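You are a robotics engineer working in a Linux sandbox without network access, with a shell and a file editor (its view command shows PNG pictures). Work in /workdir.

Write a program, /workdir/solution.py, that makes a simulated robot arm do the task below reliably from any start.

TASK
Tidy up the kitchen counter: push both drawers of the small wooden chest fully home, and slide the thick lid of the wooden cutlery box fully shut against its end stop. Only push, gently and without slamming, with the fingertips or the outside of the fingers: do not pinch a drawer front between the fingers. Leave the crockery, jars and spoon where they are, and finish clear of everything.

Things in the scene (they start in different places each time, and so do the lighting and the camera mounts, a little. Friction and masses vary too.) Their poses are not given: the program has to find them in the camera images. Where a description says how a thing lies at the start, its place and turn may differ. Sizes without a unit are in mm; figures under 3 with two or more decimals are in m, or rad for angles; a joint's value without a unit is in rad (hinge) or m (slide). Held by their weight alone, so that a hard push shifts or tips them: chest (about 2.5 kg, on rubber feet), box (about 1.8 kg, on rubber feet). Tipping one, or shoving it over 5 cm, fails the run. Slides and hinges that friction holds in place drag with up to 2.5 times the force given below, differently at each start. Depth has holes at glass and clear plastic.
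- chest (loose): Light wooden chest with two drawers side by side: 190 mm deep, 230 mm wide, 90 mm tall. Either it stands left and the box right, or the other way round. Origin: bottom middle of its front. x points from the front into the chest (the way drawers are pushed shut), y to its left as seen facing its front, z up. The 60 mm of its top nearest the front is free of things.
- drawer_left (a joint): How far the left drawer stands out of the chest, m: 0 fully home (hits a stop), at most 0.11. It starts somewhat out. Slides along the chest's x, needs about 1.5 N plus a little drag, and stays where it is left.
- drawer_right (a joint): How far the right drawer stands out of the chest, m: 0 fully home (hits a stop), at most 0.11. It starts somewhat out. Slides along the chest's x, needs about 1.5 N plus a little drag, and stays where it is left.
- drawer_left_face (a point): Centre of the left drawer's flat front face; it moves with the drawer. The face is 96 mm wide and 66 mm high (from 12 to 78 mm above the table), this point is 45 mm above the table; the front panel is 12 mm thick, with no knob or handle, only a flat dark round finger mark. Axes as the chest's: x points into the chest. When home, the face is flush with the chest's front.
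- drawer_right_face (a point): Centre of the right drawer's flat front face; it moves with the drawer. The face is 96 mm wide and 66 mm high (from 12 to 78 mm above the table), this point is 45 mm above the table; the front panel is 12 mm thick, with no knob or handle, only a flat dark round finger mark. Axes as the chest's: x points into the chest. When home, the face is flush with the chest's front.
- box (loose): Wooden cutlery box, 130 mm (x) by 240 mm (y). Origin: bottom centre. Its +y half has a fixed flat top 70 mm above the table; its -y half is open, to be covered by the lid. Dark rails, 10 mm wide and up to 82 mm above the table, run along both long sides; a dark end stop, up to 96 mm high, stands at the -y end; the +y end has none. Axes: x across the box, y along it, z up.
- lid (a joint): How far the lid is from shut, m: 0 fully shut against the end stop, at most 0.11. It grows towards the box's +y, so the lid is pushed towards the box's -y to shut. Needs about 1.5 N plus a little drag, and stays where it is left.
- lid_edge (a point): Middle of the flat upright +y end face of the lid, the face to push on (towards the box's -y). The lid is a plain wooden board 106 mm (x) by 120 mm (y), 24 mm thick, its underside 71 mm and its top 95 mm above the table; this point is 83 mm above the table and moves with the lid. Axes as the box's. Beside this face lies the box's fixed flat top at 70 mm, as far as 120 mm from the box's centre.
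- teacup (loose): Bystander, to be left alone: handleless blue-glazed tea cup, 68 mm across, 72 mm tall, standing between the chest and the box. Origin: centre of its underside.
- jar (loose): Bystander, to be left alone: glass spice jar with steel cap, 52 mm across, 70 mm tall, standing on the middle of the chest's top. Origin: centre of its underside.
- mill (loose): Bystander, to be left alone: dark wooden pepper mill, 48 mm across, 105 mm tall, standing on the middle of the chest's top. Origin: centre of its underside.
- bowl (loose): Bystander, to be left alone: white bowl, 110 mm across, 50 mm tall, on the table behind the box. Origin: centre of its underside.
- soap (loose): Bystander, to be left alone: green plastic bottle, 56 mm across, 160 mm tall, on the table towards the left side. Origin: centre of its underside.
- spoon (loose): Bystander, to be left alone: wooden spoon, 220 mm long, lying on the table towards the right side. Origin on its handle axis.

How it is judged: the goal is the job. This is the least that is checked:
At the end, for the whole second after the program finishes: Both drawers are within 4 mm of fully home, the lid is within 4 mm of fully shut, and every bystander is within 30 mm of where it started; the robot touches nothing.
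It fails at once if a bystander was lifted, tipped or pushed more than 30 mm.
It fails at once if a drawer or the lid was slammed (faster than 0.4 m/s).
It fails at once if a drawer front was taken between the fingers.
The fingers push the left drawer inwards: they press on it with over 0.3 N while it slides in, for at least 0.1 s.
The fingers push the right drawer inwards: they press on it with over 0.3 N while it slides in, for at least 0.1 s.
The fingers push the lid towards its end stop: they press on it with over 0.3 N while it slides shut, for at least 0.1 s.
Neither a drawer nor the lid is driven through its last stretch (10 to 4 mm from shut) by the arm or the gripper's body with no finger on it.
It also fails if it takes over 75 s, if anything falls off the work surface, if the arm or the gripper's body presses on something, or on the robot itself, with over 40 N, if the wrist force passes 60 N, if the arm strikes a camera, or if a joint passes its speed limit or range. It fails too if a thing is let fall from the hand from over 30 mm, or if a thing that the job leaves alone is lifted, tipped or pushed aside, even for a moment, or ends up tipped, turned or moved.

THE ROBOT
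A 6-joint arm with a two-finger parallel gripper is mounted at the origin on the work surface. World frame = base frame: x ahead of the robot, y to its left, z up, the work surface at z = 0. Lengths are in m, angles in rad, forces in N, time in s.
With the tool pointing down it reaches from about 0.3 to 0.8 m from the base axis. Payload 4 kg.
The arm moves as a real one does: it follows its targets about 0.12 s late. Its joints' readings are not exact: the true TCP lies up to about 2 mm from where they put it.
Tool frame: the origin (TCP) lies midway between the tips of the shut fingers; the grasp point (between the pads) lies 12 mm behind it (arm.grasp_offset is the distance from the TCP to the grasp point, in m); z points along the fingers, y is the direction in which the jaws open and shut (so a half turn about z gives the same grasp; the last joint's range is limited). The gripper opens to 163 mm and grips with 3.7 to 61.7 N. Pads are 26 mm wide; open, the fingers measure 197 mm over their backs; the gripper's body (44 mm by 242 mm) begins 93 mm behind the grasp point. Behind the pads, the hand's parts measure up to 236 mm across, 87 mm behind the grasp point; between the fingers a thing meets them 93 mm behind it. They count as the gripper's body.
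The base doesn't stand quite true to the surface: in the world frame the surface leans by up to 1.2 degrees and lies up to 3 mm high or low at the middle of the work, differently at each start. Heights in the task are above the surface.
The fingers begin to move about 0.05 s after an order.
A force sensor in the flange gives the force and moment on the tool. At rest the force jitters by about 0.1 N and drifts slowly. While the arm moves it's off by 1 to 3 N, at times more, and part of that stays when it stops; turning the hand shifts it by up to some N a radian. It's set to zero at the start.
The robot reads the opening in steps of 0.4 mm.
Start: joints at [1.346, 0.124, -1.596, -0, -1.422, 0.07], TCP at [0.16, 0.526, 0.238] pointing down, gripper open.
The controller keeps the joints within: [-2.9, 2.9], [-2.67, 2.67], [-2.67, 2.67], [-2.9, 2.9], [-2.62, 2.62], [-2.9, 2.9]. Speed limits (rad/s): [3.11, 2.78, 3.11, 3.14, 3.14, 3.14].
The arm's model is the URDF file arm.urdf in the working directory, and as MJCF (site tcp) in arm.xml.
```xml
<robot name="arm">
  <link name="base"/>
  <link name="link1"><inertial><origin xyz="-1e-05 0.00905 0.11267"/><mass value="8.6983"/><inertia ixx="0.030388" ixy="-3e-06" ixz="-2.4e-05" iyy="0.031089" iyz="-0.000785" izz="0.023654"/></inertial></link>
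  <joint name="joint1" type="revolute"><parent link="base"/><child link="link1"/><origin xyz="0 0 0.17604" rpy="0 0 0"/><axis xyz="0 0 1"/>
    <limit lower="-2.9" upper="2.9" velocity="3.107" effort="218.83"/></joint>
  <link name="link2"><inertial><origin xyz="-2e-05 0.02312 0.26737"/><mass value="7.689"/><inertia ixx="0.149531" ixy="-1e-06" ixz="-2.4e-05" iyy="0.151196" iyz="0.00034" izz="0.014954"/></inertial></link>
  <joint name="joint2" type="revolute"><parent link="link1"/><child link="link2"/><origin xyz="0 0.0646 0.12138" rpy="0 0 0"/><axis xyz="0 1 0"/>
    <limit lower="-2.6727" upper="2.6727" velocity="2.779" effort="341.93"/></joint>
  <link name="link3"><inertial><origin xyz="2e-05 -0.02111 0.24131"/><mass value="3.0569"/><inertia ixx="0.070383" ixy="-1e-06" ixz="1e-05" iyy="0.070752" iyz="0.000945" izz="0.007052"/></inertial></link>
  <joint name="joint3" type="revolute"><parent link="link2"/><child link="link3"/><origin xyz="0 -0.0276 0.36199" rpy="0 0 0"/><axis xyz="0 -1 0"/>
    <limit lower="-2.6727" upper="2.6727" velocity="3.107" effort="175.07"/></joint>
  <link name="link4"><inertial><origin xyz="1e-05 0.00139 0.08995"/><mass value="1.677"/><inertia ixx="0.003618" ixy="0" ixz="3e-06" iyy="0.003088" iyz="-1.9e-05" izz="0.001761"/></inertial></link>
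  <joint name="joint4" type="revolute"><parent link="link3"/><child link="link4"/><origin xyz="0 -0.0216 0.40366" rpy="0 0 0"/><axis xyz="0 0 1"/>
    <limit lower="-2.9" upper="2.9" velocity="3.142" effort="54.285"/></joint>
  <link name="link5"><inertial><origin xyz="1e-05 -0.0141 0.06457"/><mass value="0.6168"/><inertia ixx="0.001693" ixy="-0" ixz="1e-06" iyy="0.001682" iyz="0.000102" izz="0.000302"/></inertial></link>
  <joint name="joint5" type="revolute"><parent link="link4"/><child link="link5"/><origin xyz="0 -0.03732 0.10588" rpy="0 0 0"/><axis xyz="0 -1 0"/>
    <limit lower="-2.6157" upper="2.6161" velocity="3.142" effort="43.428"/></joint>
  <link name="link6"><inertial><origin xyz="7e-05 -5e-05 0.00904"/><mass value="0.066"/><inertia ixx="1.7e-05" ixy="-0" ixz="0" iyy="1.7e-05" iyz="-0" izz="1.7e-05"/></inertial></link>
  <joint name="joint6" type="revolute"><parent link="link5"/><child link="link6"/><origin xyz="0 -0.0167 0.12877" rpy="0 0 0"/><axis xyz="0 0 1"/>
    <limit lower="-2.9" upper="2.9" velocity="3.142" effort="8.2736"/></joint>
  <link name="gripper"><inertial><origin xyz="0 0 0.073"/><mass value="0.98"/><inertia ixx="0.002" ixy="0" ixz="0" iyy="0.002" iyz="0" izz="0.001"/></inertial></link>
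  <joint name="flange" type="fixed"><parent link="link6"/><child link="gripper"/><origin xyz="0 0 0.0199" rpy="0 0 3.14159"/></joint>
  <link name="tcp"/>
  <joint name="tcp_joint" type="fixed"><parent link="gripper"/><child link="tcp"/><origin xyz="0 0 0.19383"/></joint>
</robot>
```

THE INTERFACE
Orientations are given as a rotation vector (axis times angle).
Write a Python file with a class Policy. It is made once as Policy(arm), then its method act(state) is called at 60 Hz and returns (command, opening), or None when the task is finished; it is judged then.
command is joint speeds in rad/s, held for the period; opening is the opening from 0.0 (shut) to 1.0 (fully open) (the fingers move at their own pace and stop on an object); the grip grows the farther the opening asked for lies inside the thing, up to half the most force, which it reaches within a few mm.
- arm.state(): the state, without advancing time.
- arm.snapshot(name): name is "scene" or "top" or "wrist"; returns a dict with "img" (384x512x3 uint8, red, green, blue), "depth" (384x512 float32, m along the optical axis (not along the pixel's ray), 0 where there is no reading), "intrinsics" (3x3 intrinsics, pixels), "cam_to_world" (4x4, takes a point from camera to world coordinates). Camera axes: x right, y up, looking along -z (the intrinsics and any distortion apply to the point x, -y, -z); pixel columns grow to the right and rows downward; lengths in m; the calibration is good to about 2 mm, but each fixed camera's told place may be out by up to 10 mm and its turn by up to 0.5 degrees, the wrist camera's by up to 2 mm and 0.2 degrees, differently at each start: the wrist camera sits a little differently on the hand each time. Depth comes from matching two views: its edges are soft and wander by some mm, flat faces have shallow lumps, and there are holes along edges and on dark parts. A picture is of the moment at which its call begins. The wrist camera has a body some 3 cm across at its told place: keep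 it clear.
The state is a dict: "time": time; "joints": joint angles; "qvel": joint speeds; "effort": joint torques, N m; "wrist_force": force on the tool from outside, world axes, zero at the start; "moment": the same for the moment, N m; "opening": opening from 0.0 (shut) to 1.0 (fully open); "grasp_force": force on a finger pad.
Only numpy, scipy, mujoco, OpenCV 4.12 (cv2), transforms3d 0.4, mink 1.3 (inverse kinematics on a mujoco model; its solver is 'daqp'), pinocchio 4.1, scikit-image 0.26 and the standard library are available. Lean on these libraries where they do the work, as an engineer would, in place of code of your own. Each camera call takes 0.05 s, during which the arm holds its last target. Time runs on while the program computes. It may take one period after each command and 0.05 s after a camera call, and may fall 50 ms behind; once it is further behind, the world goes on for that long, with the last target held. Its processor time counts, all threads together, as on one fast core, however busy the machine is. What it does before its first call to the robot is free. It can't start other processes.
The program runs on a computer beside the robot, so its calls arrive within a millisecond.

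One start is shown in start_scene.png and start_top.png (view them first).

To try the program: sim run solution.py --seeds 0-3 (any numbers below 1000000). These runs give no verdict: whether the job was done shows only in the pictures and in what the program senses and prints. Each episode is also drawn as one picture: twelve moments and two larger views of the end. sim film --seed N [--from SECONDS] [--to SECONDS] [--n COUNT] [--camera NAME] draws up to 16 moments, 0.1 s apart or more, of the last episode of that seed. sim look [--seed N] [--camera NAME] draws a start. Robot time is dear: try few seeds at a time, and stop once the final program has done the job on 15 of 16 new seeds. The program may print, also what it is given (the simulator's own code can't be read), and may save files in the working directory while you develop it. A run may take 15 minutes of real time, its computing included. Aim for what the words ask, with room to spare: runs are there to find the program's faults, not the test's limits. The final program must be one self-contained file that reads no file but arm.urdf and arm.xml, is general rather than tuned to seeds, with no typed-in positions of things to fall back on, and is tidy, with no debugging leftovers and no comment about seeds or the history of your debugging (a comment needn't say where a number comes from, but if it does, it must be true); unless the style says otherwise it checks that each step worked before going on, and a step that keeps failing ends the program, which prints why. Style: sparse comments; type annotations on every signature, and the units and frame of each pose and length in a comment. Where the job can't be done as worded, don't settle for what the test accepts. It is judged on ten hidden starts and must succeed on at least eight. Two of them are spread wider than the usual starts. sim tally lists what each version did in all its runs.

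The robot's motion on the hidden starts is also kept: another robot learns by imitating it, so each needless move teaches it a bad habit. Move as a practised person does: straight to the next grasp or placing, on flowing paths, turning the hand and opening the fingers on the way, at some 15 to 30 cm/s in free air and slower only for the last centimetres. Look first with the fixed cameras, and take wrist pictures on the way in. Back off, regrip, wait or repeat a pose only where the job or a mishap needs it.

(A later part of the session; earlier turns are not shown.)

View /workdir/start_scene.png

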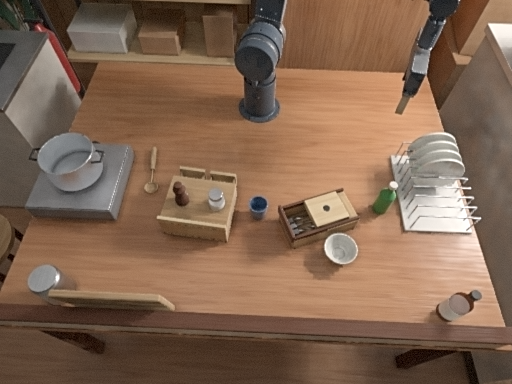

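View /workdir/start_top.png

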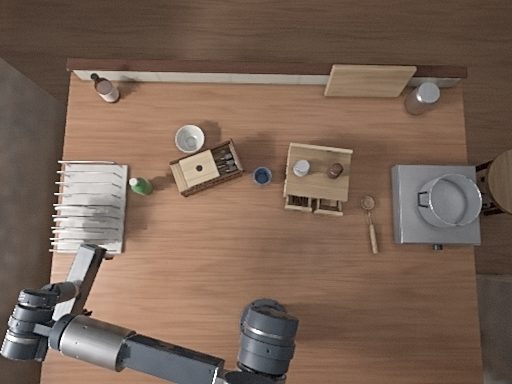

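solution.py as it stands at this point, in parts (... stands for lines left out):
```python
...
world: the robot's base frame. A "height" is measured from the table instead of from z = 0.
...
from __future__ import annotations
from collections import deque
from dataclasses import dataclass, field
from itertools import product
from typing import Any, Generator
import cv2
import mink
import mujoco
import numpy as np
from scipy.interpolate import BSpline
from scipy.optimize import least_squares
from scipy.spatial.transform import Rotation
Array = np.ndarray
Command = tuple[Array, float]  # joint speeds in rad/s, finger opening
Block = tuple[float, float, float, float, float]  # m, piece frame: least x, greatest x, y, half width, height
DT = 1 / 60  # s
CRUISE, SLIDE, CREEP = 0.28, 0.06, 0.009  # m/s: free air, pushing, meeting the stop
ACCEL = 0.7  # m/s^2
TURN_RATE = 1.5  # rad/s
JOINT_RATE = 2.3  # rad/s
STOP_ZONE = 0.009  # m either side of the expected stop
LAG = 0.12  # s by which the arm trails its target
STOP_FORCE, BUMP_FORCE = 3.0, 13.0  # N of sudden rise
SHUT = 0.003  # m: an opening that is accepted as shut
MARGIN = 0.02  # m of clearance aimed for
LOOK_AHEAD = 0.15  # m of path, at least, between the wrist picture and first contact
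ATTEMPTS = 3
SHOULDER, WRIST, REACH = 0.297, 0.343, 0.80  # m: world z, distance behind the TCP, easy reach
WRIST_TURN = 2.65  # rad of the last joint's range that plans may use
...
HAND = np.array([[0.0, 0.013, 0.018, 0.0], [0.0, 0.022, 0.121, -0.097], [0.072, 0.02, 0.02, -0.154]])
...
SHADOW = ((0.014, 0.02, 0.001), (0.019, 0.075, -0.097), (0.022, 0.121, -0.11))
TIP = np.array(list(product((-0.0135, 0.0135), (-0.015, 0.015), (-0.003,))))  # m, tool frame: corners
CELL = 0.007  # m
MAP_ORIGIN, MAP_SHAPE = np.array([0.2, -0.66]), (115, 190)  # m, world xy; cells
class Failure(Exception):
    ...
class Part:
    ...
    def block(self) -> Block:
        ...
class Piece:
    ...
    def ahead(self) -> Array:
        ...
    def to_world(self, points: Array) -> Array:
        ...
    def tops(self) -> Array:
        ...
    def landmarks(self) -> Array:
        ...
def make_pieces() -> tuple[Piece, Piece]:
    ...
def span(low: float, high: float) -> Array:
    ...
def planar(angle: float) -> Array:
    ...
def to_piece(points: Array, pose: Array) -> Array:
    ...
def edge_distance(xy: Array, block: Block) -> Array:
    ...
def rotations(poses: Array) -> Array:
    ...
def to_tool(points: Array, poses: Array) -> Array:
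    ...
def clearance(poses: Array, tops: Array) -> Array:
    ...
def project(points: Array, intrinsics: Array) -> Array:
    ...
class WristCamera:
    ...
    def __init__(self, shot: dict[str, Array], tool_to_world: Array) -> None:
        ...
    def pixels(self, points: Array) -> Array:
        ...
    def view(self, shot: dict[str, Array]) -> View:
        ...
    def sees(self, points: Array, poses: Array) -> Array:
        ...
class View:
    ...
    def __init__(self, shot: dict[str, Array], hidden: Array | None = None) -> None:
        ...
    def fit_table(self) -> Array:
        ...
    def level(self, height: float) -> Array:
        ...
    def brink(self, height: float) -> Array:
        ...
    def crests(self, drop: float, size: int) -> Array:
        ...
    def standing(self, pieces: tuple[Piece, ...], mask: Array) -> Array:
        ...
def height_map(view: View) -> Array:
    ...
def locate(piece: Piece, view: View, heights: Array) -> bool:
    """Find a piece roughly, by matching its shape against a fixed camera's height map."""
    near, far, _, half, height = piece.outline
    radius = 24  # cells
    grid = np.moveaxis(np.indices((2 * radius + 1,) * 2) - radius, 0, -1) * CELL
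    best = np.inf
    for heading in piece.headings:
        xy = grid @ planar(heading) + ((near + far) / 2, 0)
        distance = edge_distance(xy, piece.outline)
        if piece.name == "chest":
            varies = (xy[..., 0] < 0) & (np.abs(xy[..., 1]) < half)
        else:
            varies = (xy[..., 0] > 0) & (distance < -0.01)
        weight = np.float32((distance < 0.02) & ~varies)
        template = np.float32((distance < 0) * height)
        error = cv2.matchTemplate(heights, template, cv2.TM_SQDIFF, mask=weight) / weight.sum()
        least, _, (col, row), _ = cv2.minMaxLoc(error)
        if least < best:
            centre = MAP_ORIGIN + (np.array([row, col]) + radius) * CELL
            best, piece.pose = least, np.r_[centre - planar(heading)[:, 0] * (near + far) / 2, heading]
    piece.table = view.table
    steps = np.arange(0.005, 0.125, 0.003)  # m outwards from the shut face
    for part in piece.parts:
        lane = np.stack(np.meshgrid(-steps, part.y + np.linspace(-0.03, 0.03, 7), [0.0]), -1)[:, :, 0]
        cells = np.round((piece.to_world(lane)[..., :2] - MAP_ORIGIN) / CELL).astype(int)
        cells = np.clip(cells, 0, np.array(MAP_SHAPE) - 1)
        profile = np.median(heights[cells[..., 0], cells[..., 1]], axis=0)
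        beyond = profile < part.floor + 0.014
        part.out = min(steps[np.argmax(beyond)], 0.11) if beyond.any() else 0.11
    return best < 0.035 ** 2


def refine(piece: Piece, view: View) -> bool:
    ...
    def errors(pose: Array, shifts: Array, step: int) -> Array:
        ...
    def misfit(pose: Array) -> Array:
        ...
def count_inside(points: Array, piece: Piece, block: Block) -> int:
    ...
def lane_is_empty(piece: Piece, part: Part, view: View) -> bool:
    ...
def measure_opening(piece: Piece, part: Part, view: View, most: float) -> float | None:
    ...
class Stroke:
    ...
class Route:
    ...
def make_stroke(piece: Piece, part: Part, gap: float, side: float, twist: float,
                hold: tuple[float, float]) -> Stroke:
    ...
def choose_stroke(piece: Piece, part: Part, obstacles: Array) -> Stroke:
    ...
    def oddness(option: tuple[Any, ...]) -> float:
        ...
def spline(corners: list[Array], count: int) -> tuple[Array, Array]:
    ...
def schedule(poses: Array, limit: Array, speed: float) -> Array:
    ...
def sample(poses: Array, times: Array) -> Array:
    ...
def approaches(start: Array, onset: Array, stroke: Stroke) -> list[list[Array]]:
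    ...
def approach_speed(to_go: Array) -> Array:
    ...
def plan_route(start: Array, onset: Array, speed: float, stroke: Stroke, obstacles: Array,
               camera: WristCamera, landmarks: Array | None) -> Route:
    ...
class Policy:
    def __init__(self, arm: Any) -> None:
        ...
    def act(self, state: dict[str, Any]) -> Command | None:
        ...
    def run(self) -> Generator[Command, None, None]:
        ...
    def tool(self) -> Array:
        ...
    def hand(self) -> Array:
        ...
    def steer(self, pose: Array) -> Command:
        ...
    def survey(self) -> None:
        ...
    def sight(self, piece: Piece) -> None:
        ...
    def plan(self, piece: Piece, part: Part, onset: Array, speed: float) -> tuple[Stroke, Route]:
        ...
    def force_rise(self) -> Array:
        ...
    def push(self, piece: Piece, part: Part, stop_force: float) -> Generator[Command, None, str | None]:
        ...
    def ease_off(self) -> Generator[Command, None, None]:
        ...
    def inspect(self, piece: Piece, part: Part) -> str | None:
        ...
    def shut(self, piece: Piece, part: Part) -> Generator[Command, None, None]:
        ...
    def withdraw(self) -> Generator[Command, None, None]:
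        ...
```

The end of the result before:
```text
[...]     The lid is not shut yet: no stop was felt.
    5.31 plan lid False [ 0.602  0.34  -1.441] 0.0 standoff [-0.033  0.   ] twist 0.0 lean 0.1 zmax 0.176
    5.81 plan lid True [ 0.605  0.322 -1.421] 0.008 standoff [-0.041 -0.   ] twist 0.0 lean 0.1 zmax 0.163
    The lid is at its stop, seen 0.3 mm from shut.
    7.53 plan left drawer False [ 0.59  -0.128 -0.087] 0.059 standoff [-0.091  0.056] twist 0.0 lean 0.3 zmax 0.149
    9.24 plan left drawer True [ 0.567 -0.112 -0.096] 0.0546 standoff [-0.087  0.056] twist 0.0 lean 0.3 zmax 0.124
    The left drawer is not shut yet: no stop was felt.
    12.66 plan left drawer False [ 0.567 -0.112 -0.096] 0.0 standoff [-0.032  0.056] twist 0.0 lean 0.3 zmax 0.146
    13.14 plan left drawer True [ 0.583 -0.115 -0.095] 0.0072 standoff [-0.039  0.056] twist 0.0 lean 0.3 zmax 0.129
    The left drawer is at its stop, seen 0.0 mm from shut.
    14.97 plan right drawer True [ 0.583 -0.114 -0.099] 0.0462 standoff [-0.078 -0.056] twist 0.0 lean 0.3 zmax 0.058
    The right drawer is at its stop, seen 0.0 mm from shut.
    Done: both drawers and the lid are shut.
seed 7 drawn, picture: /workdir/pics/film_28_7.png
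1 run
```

```bash
cd /workdir; sed -i 's/return best < 0.035 \*\* 2/return best < 0.04 ** 2/' solution.py; cat solution.py; awk 'length>112' solution.py
```

```text
"""Push two drawers and a sliding lid shut with the tips of the closed fingers.

Lengths are in m, angles in rad, forces in N. Three frames are used:
world: the robot's base frame. A "height" is measured from the table instead of from z = 0.
piece: on the chest or the box; x is the pushing direction, 0 at the shut face; y is to its left.
tool:  origin at the TCP, z along the fingers, the wrist camera on the +x side.
A hand pose is (x, y, z, yaw, lean x, lean y) in the world: the TCP, the heading of the tool's
x axis, and the angle by which the fingers point away from straight down, as a vector.
"""
from __future__ import annotations

from collections import deque
from dataclasses import dataclass, field
from itertools import product
from typing import Any, Generator

import cv2
import mink
import mujoco
import numpy as np
from scipy.interpolate import BSpline
from scipy.optimize import least_squares
from scipy.spatial.transform import Rotation

Array = np.ndarray
Command = tuple[Array, float]  # joint speeds in rad/s, finger opening
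Block = tuple[float, float, float, float, float]  # m, piece frame: least x, greatest x, y, half width, height

DT = 1 / 60  # s
CRUISE, SLIDE, CREEP = 0.28, 0.06, 0.009  # m/s: free air, pushing, meeting the stop
ACCEL = 0.7  # m/s^2
TURN_RATE = 1.5  # rad/s
JOINT_RATE = 2.3  # rad/s
STOP_ZONE = 0.009  # m either side of the expected stop
LAG = 0.12  # s by which the arm trails its target
STOP_FORCE, BUMP_FORCE = 3.0, 13.0  # N of sudden rise
SHUT = 0.003  # m: an opening that is accepted as shut
MARGIN = 0.02  # m of clearance aimed for
LOOK_AHEAD = 0.15  # m of path, at least, between the wrist picture and first contact
ATTEMPTS = 3
SHOULDER, WRIST, REACH = 0.297, 0.343, 0.80  # m: world z, distance behind the TCP, easy reach
WRIST_TURN = 2.65  # rad of the last joint's range that plans may use

# m, tool frame: fingers, body and camera as (centre x, half x, half y, z of the lower face)
HAND = np.array([[0.0, 0.013, 0.018, 0.0], [0.0, 0.022, 0.121, -0.097], [0.072, 0.02, 0.02, -0.154]])
# m, tool frame: what blocks the wrist camera's view, as (half x, half y, z of the lower face)
SHADOW = ((0.014, 0.02, 0.001), (0.019, 0.075, -0.097), (0.022, 0.121, -0.11))
TIP = np.array(list(product((-0.0135, 0.0135), (-0.015, 0.015), (-0.003,))))  # m, tool frame: corners
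CELL = 0.007  # m
MAP_ORIGIN, MAP_SHAPE = np.array([0.2, -0.66]), (115, 190)  # m, world xy; cells


class Failure(Exception):
    """The job cannot go on."""


@dataclass
class Part:
    """A drawer or the lid."""
    name: str
    y: float  # m, piece frame: middle of the face
    top: float  # m, height of the face's upper edge
    floor: float  # m, height of the surface that it slides over
    out: float = 0.0  # m from shut

    @property
    def block(self) -> Block:
        return -self.out, 0.01, self.y, 0.05, self.top


@dataclass
class Piece:
    """The chest or the box."""
    name: str
    outline: Block
    rim: list[Block]  # flat tops whose edges give the pose
    rest: list[Block]  # what else stands in the hand's way
    headings: Array  # rad, world: pushing directions to search
    hand_turn: float  # rad from the pushing direction to the tool's x axis
    holds: list[tuple[float, float]]  # (TCP height in m, forward lean in rad), best first
    parts: list[Part]
    pose: Array = field(default_factory=lambda: np.zeros(3))  # world x, y in m; heading in rad
    table: Array = field(default_factory=lambda: np.zeros(3))  # world z = a x + b y + c, in m
    sighted: bool = False

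    @property
    def ahead(self) -> Array:
        return planar(self.pose[2])[:, 0]

    def to_world(self, points: Array) -> Array:
        """(x, y, height) in the piece frame to world xyz, m."""
        xy = points[..., :2] @ planar(self.pose[2]).T + self.pose[:2]
        z = points[..., 2] + xy @ self.table[:2] + self.table[2]
        return np.concatenate([xy, z[..., None]], -1)

    def tops(self) -> Array:
        """Points on the upper faces, world xyz in m."""
        grids = [np.meshgrid(span(x0, x1), span(y - half, y + half), [height])
                 for x0, x1, y, half, height in self.rim + self.rest + [p.block for p in self.parts]]
        return self.to_world(np.vstack([np.stack(g, -1).reshape(-1, 3) for g in grids]))

    def landmarks(self) -> Array:
        """Edges for a wrist picture to show, world xyz in m, indexed [thing, side, end of the edge]."""
        near, _, _, half, height = self.outline
        things = [[[(x, y, height) for x in (near, near + 0.05)] for y in (-half, half)]]
        things += [[[(x - part.out, part.y + y, part.top) for x in (0, 0.025)] for y in (-0.035, 0.035)]
                   for part in self.parts]
        return self.to_world(np.array(things))


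def make_pieces() -> tuple[Piece, Piece]:
    carcass = (0.0, 0.19, 0.0, 0.115, 0.09)
    jar_and_mill = (0.065, 0.15, 0.0, 0.09, 0.195)
    chest = Piece("chest", carcass, [carcass], [jar_and_mill], np.radians(np.arange(-45, 46, 5)),
                  0.0, [(0.058, 0.3), (0.065, 0.16)],
                  [Part("left drawer", 0.056, 0.078, 0.0), Part("right drawer", -0.056, 0.078, 0.0)])
    fixed_top = (-0.12, 0.0, 0.0, 0.055, 0.07)
    rails = [(-0.12, 0.12, y, 0.005, 0.082) for y in (-0.06, 0.06)]
    shut_lid_and_stop = (0.0, 0.13, 0.0, 0.055, 0.096)
    box = Piece("box", (-0.12, 0.12, 0.0, 0.065, 0.082), [fixed_top, *rails], [shut_lid_and_stop],
                np.radians(np.arange(-150, -29, 5)), np.pi, [(0.081, 0.1)], [Part("lid", 0.0, 0.095, 0.07)])
    return chest, box


# ---------------------------------------------------------------- geometry

def span(low: float, high: float) -> Array:
    return np.linspace(low, high, int((high - low) / 0.012) + 2)


def planar(angle: float) -> Array:
    return np.array([[np.cos(angle), -np.sin(angle)], [np.sin(angle), np.cos(angle)]])


def to_piece(points: Array, pose: Array) -> Array:
    """World xy to the xy of a piece at pose (x, y, heading), m."""
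    return (points[..., :2] - pose[:2]) @ planar(pose[2])


def edge_distance(xy: Array, block: Block) -> Array:
    """Signed distance from a block's outline, piece frame, m."""
    near, far, y, half, _ = block
    return np.maximum(np.maximum(near - xy[..., 0], xy[..., 0] - far), np.abs(xy[..., 1] - y) - half)


def rotations(poses: Array) -> Array:
    """Tool-to-world rotation matrices of hand poses."""
    poses = np.atleast_2d(poses)
    zero = np.zeros(len(poses))
    lean = Rotation.from_rotvec(np.c_[poses[:, 5], -poses[:, 4], zero])
    return (lean * Rotation.from_euler("ZX", np.c_[poses[:, 3], zero + np.pi])).as_matrix()


def to_tool(points: Array, poses: Array) -> Array:
    """World points in the tool frame of each hand pose, m."""
    return (points[None] - poses[:, None, :3]) @ rotations(poses)


def clearance(poses: Array, tops: Array) -> Array:
    """Distance in m from the hand, at each pose, to the nearest of the tops (world xyz)."""
    low, high = poses[:, :3].min(0) - (0.17, 0.17, 0.04), poses[:, :3].max(0) + (0.17, 0.17, 0.3)
    tops = tops[((tops > low) & (tops < high)).all(1)]
    x, y, z = np.moveaxis(to_tool(tops, poses).astype(np.float32), -1, 0)
    squares = [np.maximum(np.abs(x - centre) - half_x, 0) ** 2 + np.maximum(np.abs(y) - half_y, 0) ** 2
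               + np.maximum(z - face, 0) ** 2 for centre, half_x, half_y, face in HAND.tolist()]
    return np.sqrt(np.min(squares, axis=(0, 2), initial=1.0))


# ---------------------------------------------------------------- vision

def project(points: Array, intrinsics: Array) -> Array:
    """Camera-frame points in m to (column, row)."""
    depth = np.maximum(-points[..., 2:], 1e-3)
    return points[..., :2] * (1, -1) / depth * intrinsics.diagonal()[:2] + intrinsics[:2, 2]


class WristCamera:
    """What the wrist camera can see past the shut fingers."""

    def __init__(self, shot: dict[str, Array], tool_to_world: Array) -> None:
        self.mount = np.linalg.inv(tool_to_world) @ shot["cam_to_world"]  # camera to tool, m
        self.intrinsics = shot["intrinsics"]
        hidden = np.zeros(shot["depth"].shape, np.uint8)
        for half_x, half_y, face in SHADOW:
            corners = np.array(list(product((-half_x, half_x), (-half_y, half_y), (face, -0.13))))
            cv2.fillConvexPoly(hidden, cv2.convexHull(self.pixels(corners)), 1)
        self.hidden = cv2.dilate(hidden, np.ones((11, 11), np.uint8)) > 0
        self.clear = cv2.erode(np.uint8(~self.hidden), np.ones((21, 21), np.uint8), borderValue=0) > 0

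    def pixels(self, points: Array) -> Array:
        """Tool-frame points in m to (column, row)."""
        local = (points - self.mount[:3, 3]) @ self.mount[:3, :3]
        return project(local, self.intrinsics).round().astype(np.int32)

    def view(self, shot: dict[str, Array]) -> View:
        """The picture without the hand. Near parts move most with the mount, so depth masks them too."""
        near = np.uint8((shot["depth"] > 0) & (shot["depth"] < 0.11))
        return View(shot, self.hidden | (cv2.dilate(near, np.ones((13, 13), np.uint8)) > 0))

    def sees(self, points: Array, poses: Array) -> Array:
        """For each hand pose, which world points are well inside the picture."""
        local = to_tool(points, poses)
        pixel = np.clip(self.pixels(local), 0, np.array(self.clear.shape[::-1]) - 1)
        return self.clear[pixel[..., 1], pixel[..., 0]] & (np.linalg.norm(local, axis=-1) < 0.33)


class View:
    """A depth picture as world points and heights above the table, m."""

    def __init__(self, shot: dict[str, Array], hidden: Array | None = None) -> None:
        depth = cv2.medianBlur(shot["depth"], 3)
        k, pose = shot["intrinsics"].astype(np.float32), shot["cam_to_world"].astype(np.float32)
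        rows, cols = np.indices(depth.shape, np.float32)
        rays = np.stack([(cols - k[0, 2]) / k[0, 0], (k[1, 2] - rows) / k[1, 1], -np.ones_like(depth)], -1)
        self.xyz = cv2.transform(rays * depth[..., None], pose[:3])
        self.measured = depth > 0
        self.valid = self.measured if hidden is None else self.measured & ~hidden
        self.table = self.fit_table()
        self.height = self.xyz @ np.float32([-self.table[0], -self.table[1], 1]) - np.float32(self.table[2])
        self.floor = cv2.erode(np.where(self.valid, self.height, np.float32(1)), np.ones((9, 9), np.uint8))

    def fit_table(self) -> Array:
        points = self.xyz[::4, ::4][self.valid[::4, ::4]].astype(float)
        points = points[(np.abs(points - (0.5, 0, 0)) < (0.4, 0.55, 0.035)).all(1)]
        if len(points) < 200:
            raise Failure("the table is not in view")
        design = np.c_[points[:, :2], np.ones(len(points))]
        error = points[:, 2] - np.percentile(points[:, 2], 35)
        for limit in (0.015, 0.008, 0.005, 0.003):
            keep = np.abs(error) < limit
            plane = np.linalg.lstsq(design[keep], points[keep, 2], rcond=None)[0]
            error = points[:, 2] - design @ plane
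        return plane

    def level(self, height: float) -> Array:
        """Mask of the flat tops at a height in m."""
        mask = np.uint8(self.valid & (np.abs(self.height - height) < 0.003))
        return cv2.morphologyEx(mask, cv2.MORPH_OPEN, np.ones((3, 3), np.uint8))

    def brink(self, height: float) -> Array:
        """World points where a flat top at this height drops away, m."""
        mask = self.level(height)
        border = mask > cv2.erode(mask, np.ones((3, 3), np.uint8))
        return self.xyz[border & (self.floor < height - 0.007)]

    def crests(self, drop: float, size: int) -> Array:
        """Mask of the pixels less than drop (m) below any within size pixels: not the smear at edges."""
        highest = cv2.dilate(self.height * self.measured, np.ones((size, size), np.uint8))
        return self.valid & (self.height > highest - drop)

    def standing(self, pieces: tuple[Piece, ...], mask: Array) -> Array:
        """Tops of the things other than the pieces, world xyz in m."""
        points = self.xyz[mask & self.valid & (self.height > 0.03)]
        points = points[(np.abs(points[:, :2] - (0.5, 0)) < (0.5, 0.8)).all(1)]
        points = points[np.argsort(-points[:, 2])]
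        cells = np.floor(points[:, :2] / CELL).astype(int) @ (1000, 1)
        points = points[np.unique(cells, return_index=True)[1]].astype(float)
        for piece in pieces:
            xy = to_piece(points, piece.pose)
            blocks = [piece.outline] + [part.block for part in piece.parts]
            own = np.min([edge_distance(xy, block) for block in blocks], axis=0) < 0.015
            points = points[~own]
        return points


def height_map(view: View) -> Array:
    """Heights in m on the world grid of CELL."""
    crests = view.crests(0.02, 3)
    cells = np.round((view.xyz[crests][:, :2] - MAP_ORIGIN) / CELL).astype(int)
    inside = ((cells >= 0) & (cells < MAP_SHAPE)).all(1)
    heights = np.zeros(MAP_SHAPE, np.float32)
    np.maximum.at(heights, tuple(cells[inside].T), view.height[crests][inside])
    return np.minimum(cv2.morphologyEx(heights, cv2.MORPH_CLOSE, np.ones((2, 2), np.uint8)), 0.095)


def locate(piece: Piece, view: View, heights: Array) -> bool:
    """Find a piece roughly, by matching its shape against a fixed camera's height map."""
    near, far, _, half, height = piece.outline
    radius = 24  # cells
    grid = np.moveaxis(np.indices((2 * radius + 1,) * 2) - radius, 0, -1) * CELL
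    best = np.inf
    for heading in piece.headings:
        xy = grid @ planar(heading) + ((near + far) / 2, 0)
        distance = edge_distance(xy, piece.outline)
        if piece.name == "chest":
            varies = (xy[..., 0] < 0) & (np.abs(xy[..., 1]) < half)
        else:
            varies = (xy[..., 0] > 0) & (distance < -0.01)
        weight = np.float32((distance < 0.02) & ~varies)
        template = np.float32((distance < 0) * height)
        error = cv2.matchTemplate(heights, template, cv2.TM_SQDIFF, mask=weight) / weight.sum()
        least, _, (col, row), _ = cv2.minMaxLoc(error)
        if least < best:
            centre = MAP_ORIGIN + (np.array([row, col]) + radius) * CELL
            best, piece.pose = least, np.r_[centre - planar(heading)[:, 0] * (near + far) / 2, heading]
    piece.table = view.table
    steps = np.arange(0.005, 0.125, 0.003)  # m outwards from the shut face
    for part in piece.parts:
        lane = np.stack(np.meshgrid(-steps, part.y + np.linspace(-0.03, 0.03, 7), [0.0]), -1)[:, :, 0]
        cells = np.round((piece.to_world(lane)[..., :2] - MAP_ORIGIN) / CELL).astype(int)
        cells = np.clip(cells, 0, np.array(MAP_SHAPE) - 1)
        profile = np.median(heights[cells[..., 0], cells[..., 1]], axis=0)
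        beyond = profile < part.floor + 0.014
        part.out = min(steps[np.argmax(beyond)], 0.11) if beyond.any() else 0.11
    return best < 0.04 ** 2


def refine(piece: Piece, view: View) -> bool:
    """Fit the edges of the piece's flat tops to the brinks in a wrist picture."""
< truncated lines 310-416 >
...]).max() > WRIST_TURN:
            continue
        free = clearance(poses, obstacles).min()
        cost = oddness(option) + max(MARGIN - free, 0) ** 2
        if cost < least:
            best, least, room = stroke, cost, free
    if piece.sighted and room < 0.002 or best is None:
        raise Failure(f"there is no room for the hand at the {part.name}")
    return best


def spline(corners: list[Array], count: int) -> tuple[Array, Array]:
    """Hand poses along a path that rounds off the corners, and the distance to each in m."""
    spans = len(corners) - 2
    knots = np.r_[0, 0, np.arange(spans + 1), spans, spans]
    poses = BSpline(knots, np.array(corners), 2)(np.linspace(0, spans, count))
    return poses, np.r_[0, np.cumsum(np.linalg.norm(np.diff(poses[:, :3], axis=0), axis=1))]


def schedule(poses: Array, limit: Array, speed: float) -> Array:
    """Time in s at each pose, from a start speed and speed limits in m/s, ending at rest."""
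    steps = np.diff(poses, axis=0)
    length = np.maximum(np.linalg.norm(steps[:, :3], axis=1), 1e-7)
    bend = np.linalg.norm(np.diff(steps[:, :3] / length[:, None], axis=0), axis=1) / length[1:]
    turn = np.linalg.norm(steps[:, 3:], axis=1) / length
    speeds = np.minimum(limit, np.sqrt(ACCEL / np.r_[1e-6, bend + 1e-6, 1e-6]))
    speeds = np.minimum(speeds, TURN_RATE / np.r_[turn + 1e-6, 1e-6])
    speeds[0], speeds[-1] = speed, 0.0
    budget = 2 * ACCEL * np.r_[0, np.cumsum(length)]
    rising = np.minimum.accumulate(speeds ** 2 - budget) + budget
    falling = np.minimum.accumulate((speeds ** 2 + budget)[::-1])[::-1] - budget
    speeds = np.sqrt(np.maximum(np.minimum(rising, falling), 0))
    return np.r_[0, np.cumsum(2 * length / (speeds[1:] + speeds[:-1] + 1e-9))]


def sample(poses: Array, times: Array) -> Array:
    ticks = np.arange(DT, times[-1] + DT, DT)
    return np.stack([np.interp(ticks, times, column) for column in poses.T], -1)


def approaches(start: Array, onset: Array, stroke: Stroke) -> list[list[Array]]:
    """Corner lists from the start pose, setting off along onset (a pose change), to first contact."""
    goal, lists = stroke.standoff, []
    for head in [[start, start + onset], [start, start + 2.2 * onset]] if onset.any() else [[start]]:
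        lead = head[-1]
        distance = max(np.linalg.norm(goal[:2] - lead[:2]), 1e-3)
        middles = [[]]
        for rise, slant in product((0.04, 0.07, 0.1, 0.13, 0.165, 0.22), (0.0, 0.05, 0.11)):
            over = goal.copy()
            over[:2] += (lead - goal)[:2] * min(slant / distance, 0.4)
            over[2] += rise
            middles.append([over])
            if over[2] > lead[2] + 0.02:
                lift = lead + (goal - lead) * min(slant / distance, 0.4) / 2
                lift[2] = over[2] if rise < 0.1 else (lead[2] + 2 * over[2]) / 3
                middles.append([lift, over])
        lists += [head + middle + [goal, stroke.touch] for middle in middles]
    if abs(start[2] - goal[2]) < 0.02:  # round the face of a neighbour, at the same height
        for extra in (0.0, 0.02):
            wide = goal - extra * stroke.ahead
            lists.append([start, start + stroke.ahead * ((wide - start) @ stroke.ahead), wide, stroke.touch])
    return lists


def approach_speed(to_go: Array) -> Array:
    """Speed limit in m/s, given the m of path left before first contact."""
    return np.clip(SLIDE + 3 * (to_go - 0.005), SLIDE, CRUISE)


def plan_route(start: Array, onset: Array, speed: float, stroke: Stroke, obstacles: Array,
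               camera: WristCamera, landmarks: Array | None) -> Route:
    """The quickest clear way into the stroke and on through it, passing a view of the landmarks."""
    paths = []
    for corners in approaches(start, onset, stroke):
        poses, along = spline(corners, 40)
        paths.append((schedule(poses, approach_speed(along[-1] - along), speed)[-1], poses, along, corners))
    margin = MARGIN if landmarks is None else 1.5 * MARGIN
    least = np.inf  # s, penalties included
    for cost, poses, along, corners in sorted(paths, key=lambda path: path[0]):
        look = None
        if landmarks is not None and cost < least:
            latest = along[-1] - LOOK_AHEAD
            early = np.linspace(0.04, max(latest, 0.04), 24)
            views = np.stack([np.interp(early, along, column) for column in poses.T], -1)
            seen = camera.sees(landmarks.reshape(-1, 3), views).reshape(len(views), -1, 2, 2)
            poor = 0.08 * (~seen).sum((1, 2, 3)) + 3 * (~seen.all(3).any(2)).sum(1) + 1.5 * (early[-1] - early)
            cost, look = cost + poor.min() + 50 * (early[-1] - latest), early[poor.argmin()]
        if cost >= least:
            continue
        from_ends = np.linalg.norm(poses[:, None, :3] - poses[[0, -1], :3], axis=-1).min(1)
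        free = clearance(poses, obstacles)
        hits = ((free == 0) & (from_ends > 0.02)).any()
        cost += 150 * np.maximum(np.minimum(0.25 * from_ends, margin) - free, 0).max() + 10 * hits
        if cost < least:
            least, best, best_look, blocked = cost, corners, look, hits
    if blocked and landmarks is None:
        raise Failure("there is no clear way for the hand")

    poses, along = spline(best, 300)
    travel = (stroke.home - stroke.touch) @ stroke.ahead
    push = np.linspace(0, travel + STOP_ZONE, 200)[1:]
    poses = np.vstack([poses, stroke.touch + push[:, None] * stroke.ahead])
    to_go = np.r_[along[-1] - along, -push]
    limit = np.minimum(approach_speed(to_go), CREEP + 6 * np.maximum(to_go + travel - 0.0035, 0))
    times = schedule(poses, limit, speed)
    look = None if best_look is None else int((np.interp(best_look, along, times[:len(along)]) + LAG) / DT)
    return Route(sample(poses, times), look)


# ---------------------------------------------------------------- the robot

class Policy:
    def __init__(self, arm: Any) -> None:
        cv2.setNumThreads(1)
        self.arm = arm
        model = mujoco.MjModel.from_xml_path("arm.xml")
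        self.target, self.actual = mink.Configuration(model), mink.Configuration(model)
        self.task = mink.FrameTask("tcp", "site", position_cost=1.0, orientation_cost=0.3)
        self.limits = [mink.ConfigurationLimit(model),
                       mink.VelocityLimit(model, {f"joint{i + 1}": JOINT_RATE for i in range(6)})]
        self.pieces = make_pieces()
        self.clutter = np.zeros((0, 3))  # tops of the bystanders, world xyz in m
        self.trail: deque[Array] = deque(maxlen=16)  # the latest hand poses asked for
        self.forces: deque[Array] = deque(maxlen=30)  # N, world
        self.backwards = np.zeros(6)  # change of hand pose that leads away from the last push
        self.job = self.run()

    def act(self, state: dict[str, Any]) -> Command | None:
        self.actual.update(state["joints"])
        self.forces.append(np.array(state["wrist_force"]))
        return next(self.job, None)

    def run(self) -> Generator[Command, None, None]:
        try:
            self.survey()
            for piece in sorted(self.pieces, key=lambda piece: -piece.pose[1]):
                for part in piece.parts:
                    yield from self.shut(piece, part)
            print("Done: both drawers and the lid are shut.")
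        except Failure as failure:
            print(f"Giving up: {failure}.")
        yield from self.withdraw()

    def tool(self) -> Array:
        """Measured tool-to-world transform, m."""
        return self.actual.get_transform_frame_to_world("tcp", "site").as_matrix()

    def hand(self) -> Array:
        """Measured hand pose, for small leans."""
        tool = self.tool()
        return np.r_[tool[:3, 3], np.arctan2(tool[1, 0], tool[0, 0]), tool[:2, 2]]

    def steer(self, pose: Array) -> Command:
        self.trail.append(pose)
        rotation = mink.SO3.from_matrix(rotations(pose)[0])
        self.task.set_target(mink.SE3.from_rotation_and_translation(rotation, pose[:3]))
        speeds = mink.solve_ik(self.target, [self.task], DT, "daqp", damping=1e-5, limits=self.limits)
        self.target.integrate_inplace(speeds, DT)
        return speeds, 0.0

    def survey(self) -> None:
        """Find the pieces and the bystanders with a fixed camera."""
        self.target.update(self.actual.q)
        self.trail.append(self.hand())
        self.camera = WristCamera(self.arm.snapshot("wrist"), self.tool())
        for name in ("top", "scene"):
            view = View(self.arm.snapshot(name))
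            heights = height_map(view)
            if all(locate(piece, view, heights) for piece in self.pieces):
                robot = cv2.dilate(np.uint8(view.valid & (view.height > 0.23)), np.ones((11, 11), np.uint8))
                self.clutter = view.standing(self.pieces, robot == 0) + (0, 0, 0.007)  # soft depth blunts peaks
                return
        raise Failure("the fixed cameras do not show the chest and the box")

    def sight(self, piece: Piece) -> None:
        """Update the piece, its parts and the bystanders near it from a wrist picture."""
        hand, before = self.hand(), piece.pose
        view = self.camera.view(self.arm.snapshot("wrist"))
        if not refine(piece, view):
            return
        openings = [measure_opening(piece, part, view, 0.118) for part in piece.parts]
        if None in openings:
            return
        for out, part in zip(openings, piece.parts):
            part.out = out
        if not any(other.sighted for other in self.pieces):  # the fixed camera's error is shared
            shift = np.r_[piece.pose[:2] - before[:2], 0]
            self.clutter = self.clutter + shift
            for other in self.pieces:
                if other is not piece:
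                    other.pose = other.pose + shift
        piece.sighted = True
        replaced = self.camera.sees(self.clutter, hand[None])[0] & (self.clutter[:, 2] < 0.11)
        self.clutter = np.vstack([self.clutter[~replaced], view.standing(self.pieces, view.crests(0.008, 5))])

    def plan(self, piece: Piece, part: Part, onset: Array, speed: float) -> tuple[Stroke, Route]:
        """Plan on from the latest pose, which the hand leaves along onset at speed (m/s)."""
        others = np.vstack([self.clutter] + [p.tops() for p in self.pieces if p is not piece])
        own = piece.tops()
        stroke = choose_stroke(piece, part, np.vstack([others, own[own[:, 2] > 0.15]]))
        landmarks = None
        if not piece.sighted:
            landmarks = piece.landmarks()
            faces = landmarks[1:, :, 0].reshape(-1, 3)
            near = self.clutter[np.linalg.norm(self.clutter[:, None] - faces, axis=-1).min(1) < 0.06]
            if len(near) >= 4:
                spread = near[np.linspace(0, len(near) - 1, 4).astype(int)]
                landmarks = np.vstack([landmarks, spread.reshape(1, 2, 2, 3)])
        obstacles = np.vstack([others, own])
        return stroke, plan_route(self.trail[-1], onset, speed, stroke, obstacles, self.camera, landmarks)

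    def force_rise(self) -> Array:
        """Recent change of the wrist force, world axes, N: the sensor's offset cancels."""
        if len(self.forces) < self.forces.maxlen:
            return np.zeros(3)
        forces = np.array(self.forces)
        return forces[-2:].mean(0) - np.median(forces[-20:-6], axis=0)

    def push(self, piece: Piece, part: Part, stop_force: float) -> Generator[Command, None, str | None]:
        """Go to the part and push it to its stop; returns what went wrong, if anything."""
        stroke, route = self.plan(piece, part, self.backwards, SLIDE if self.backwards.any() else 0.0)
        for _ in range(ATTEMPTS):
            if piece.sighted:
                break
            for pose in route.poses[:route.look + 1]:
                yield self.steer(pose)
                if np.linalg.norm(self.force_rise()) > BUMP_FORCE:
                    return "the hand bumped into something"
            self.sight(piece)
            yield self.steer(route.poses[route.look + 1])
            velocity = (self.trail[-1] - self.trail[-2]) / DT
            stroke, route = self.plan(piece, part, 0.1 * velocity, float(np.linalg.norm(velocity[:3])))
        if not piece.sighted:
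            raise Failure(f"the wrist camera could not make out the {piece.name}")
        self.backwards = np.r_[0, 0, 0.003, 0, 0, 0] - 0.016 * stroke.ahead
        for pose in np.vstack([route.poses, [route.poses[-1]] * 10]):
            yield self.steer(pose)
            rise, offset = self.force_rise(), stroke.home[:3] - self.tool()[:3, 3]
            to_go = offset @ stroke.ahead[:3]
            if np.linalg.norm(offset - to_go * stroke.ahead[:3]) < 0.006:
                part.out = float(np.clip(to_go, 0, part.out))
            if np.linalg.norm(offset) < STOP_ZONE and -rise @ stroke.ahead[:3] > stop_force:
                return None
            if np.linalg.norm(rise) > BUMP_FORCE:
                return "the hand met resistance too early"
        return "no stop was felt"

    def ease_off(self) -> Generator[Command, None, None]:
        """Take the pressure off by going back the way the hand came, 6 mm at least."""
        back = self.trail[0] - self.trail[-1]
        back *= max(1.0, 0.006 / max(np.linalg.norm(back[:3]), 1e-4))
        for pose in self.trail[-1] + np.linspace(0, back, 6)[1:]:
            yield self.steer(pose)
        self.forces.clear()

    def inspect(self, piece: Piece, part: Part) -> str | None:
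        """Check in a wrist picture that the part is shut; returns what is wrong, if anything."""
        view = self.camera.view(self.arm.snapshot("wrist"))
        out = measure_opening(piece, part, view, 0.035) if refine(piece, view) else None
        if out is None:
            return "the wrist picture does not show it shut"
        part.out = out
        return None if out <= SHUT else f"it is still {1000 * out:.1f} mm open"

    def shut(self, piece: Piece, part: Part) -> Generator[Command, None, None]:
        for attempt in range(ATTEMPTS):
            trouble = yield from self.push(piece, part, STOP_FORCE * (1 + attempt))
            yield from self.ease_off()
            trouble = trouble or self.inspect(piece, part)
            if trouble is None:
                print(f"The {part.name} is at its stop, seen {1000 * part.out:.1f} mm from shut.")
                return
            print(f"The {part.name} is not shut yet: {trouble}.")
            piece.sighted = False
        raise Failure(f"the {part.name} would not shut in {ATTEMPTS} attempts")

    def withdraw(self) -> Generator[Command, None, None]:
        if not self.backwards.any():
            return
        start = self.trail[-1]
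        clear = start + 1.5 * self.backwards + (0, 0, 0.07, 0, 0, 0)
        poses, _ = spline([start, start + self.backwards, clear], 60)
        poses = sample(poses, schedule(poses, np.full(len(poses), CRUISE), SLIDE))
        for pose in np.vstack([poses, [clear] * 8]):
            yield self.steer(pose)
```

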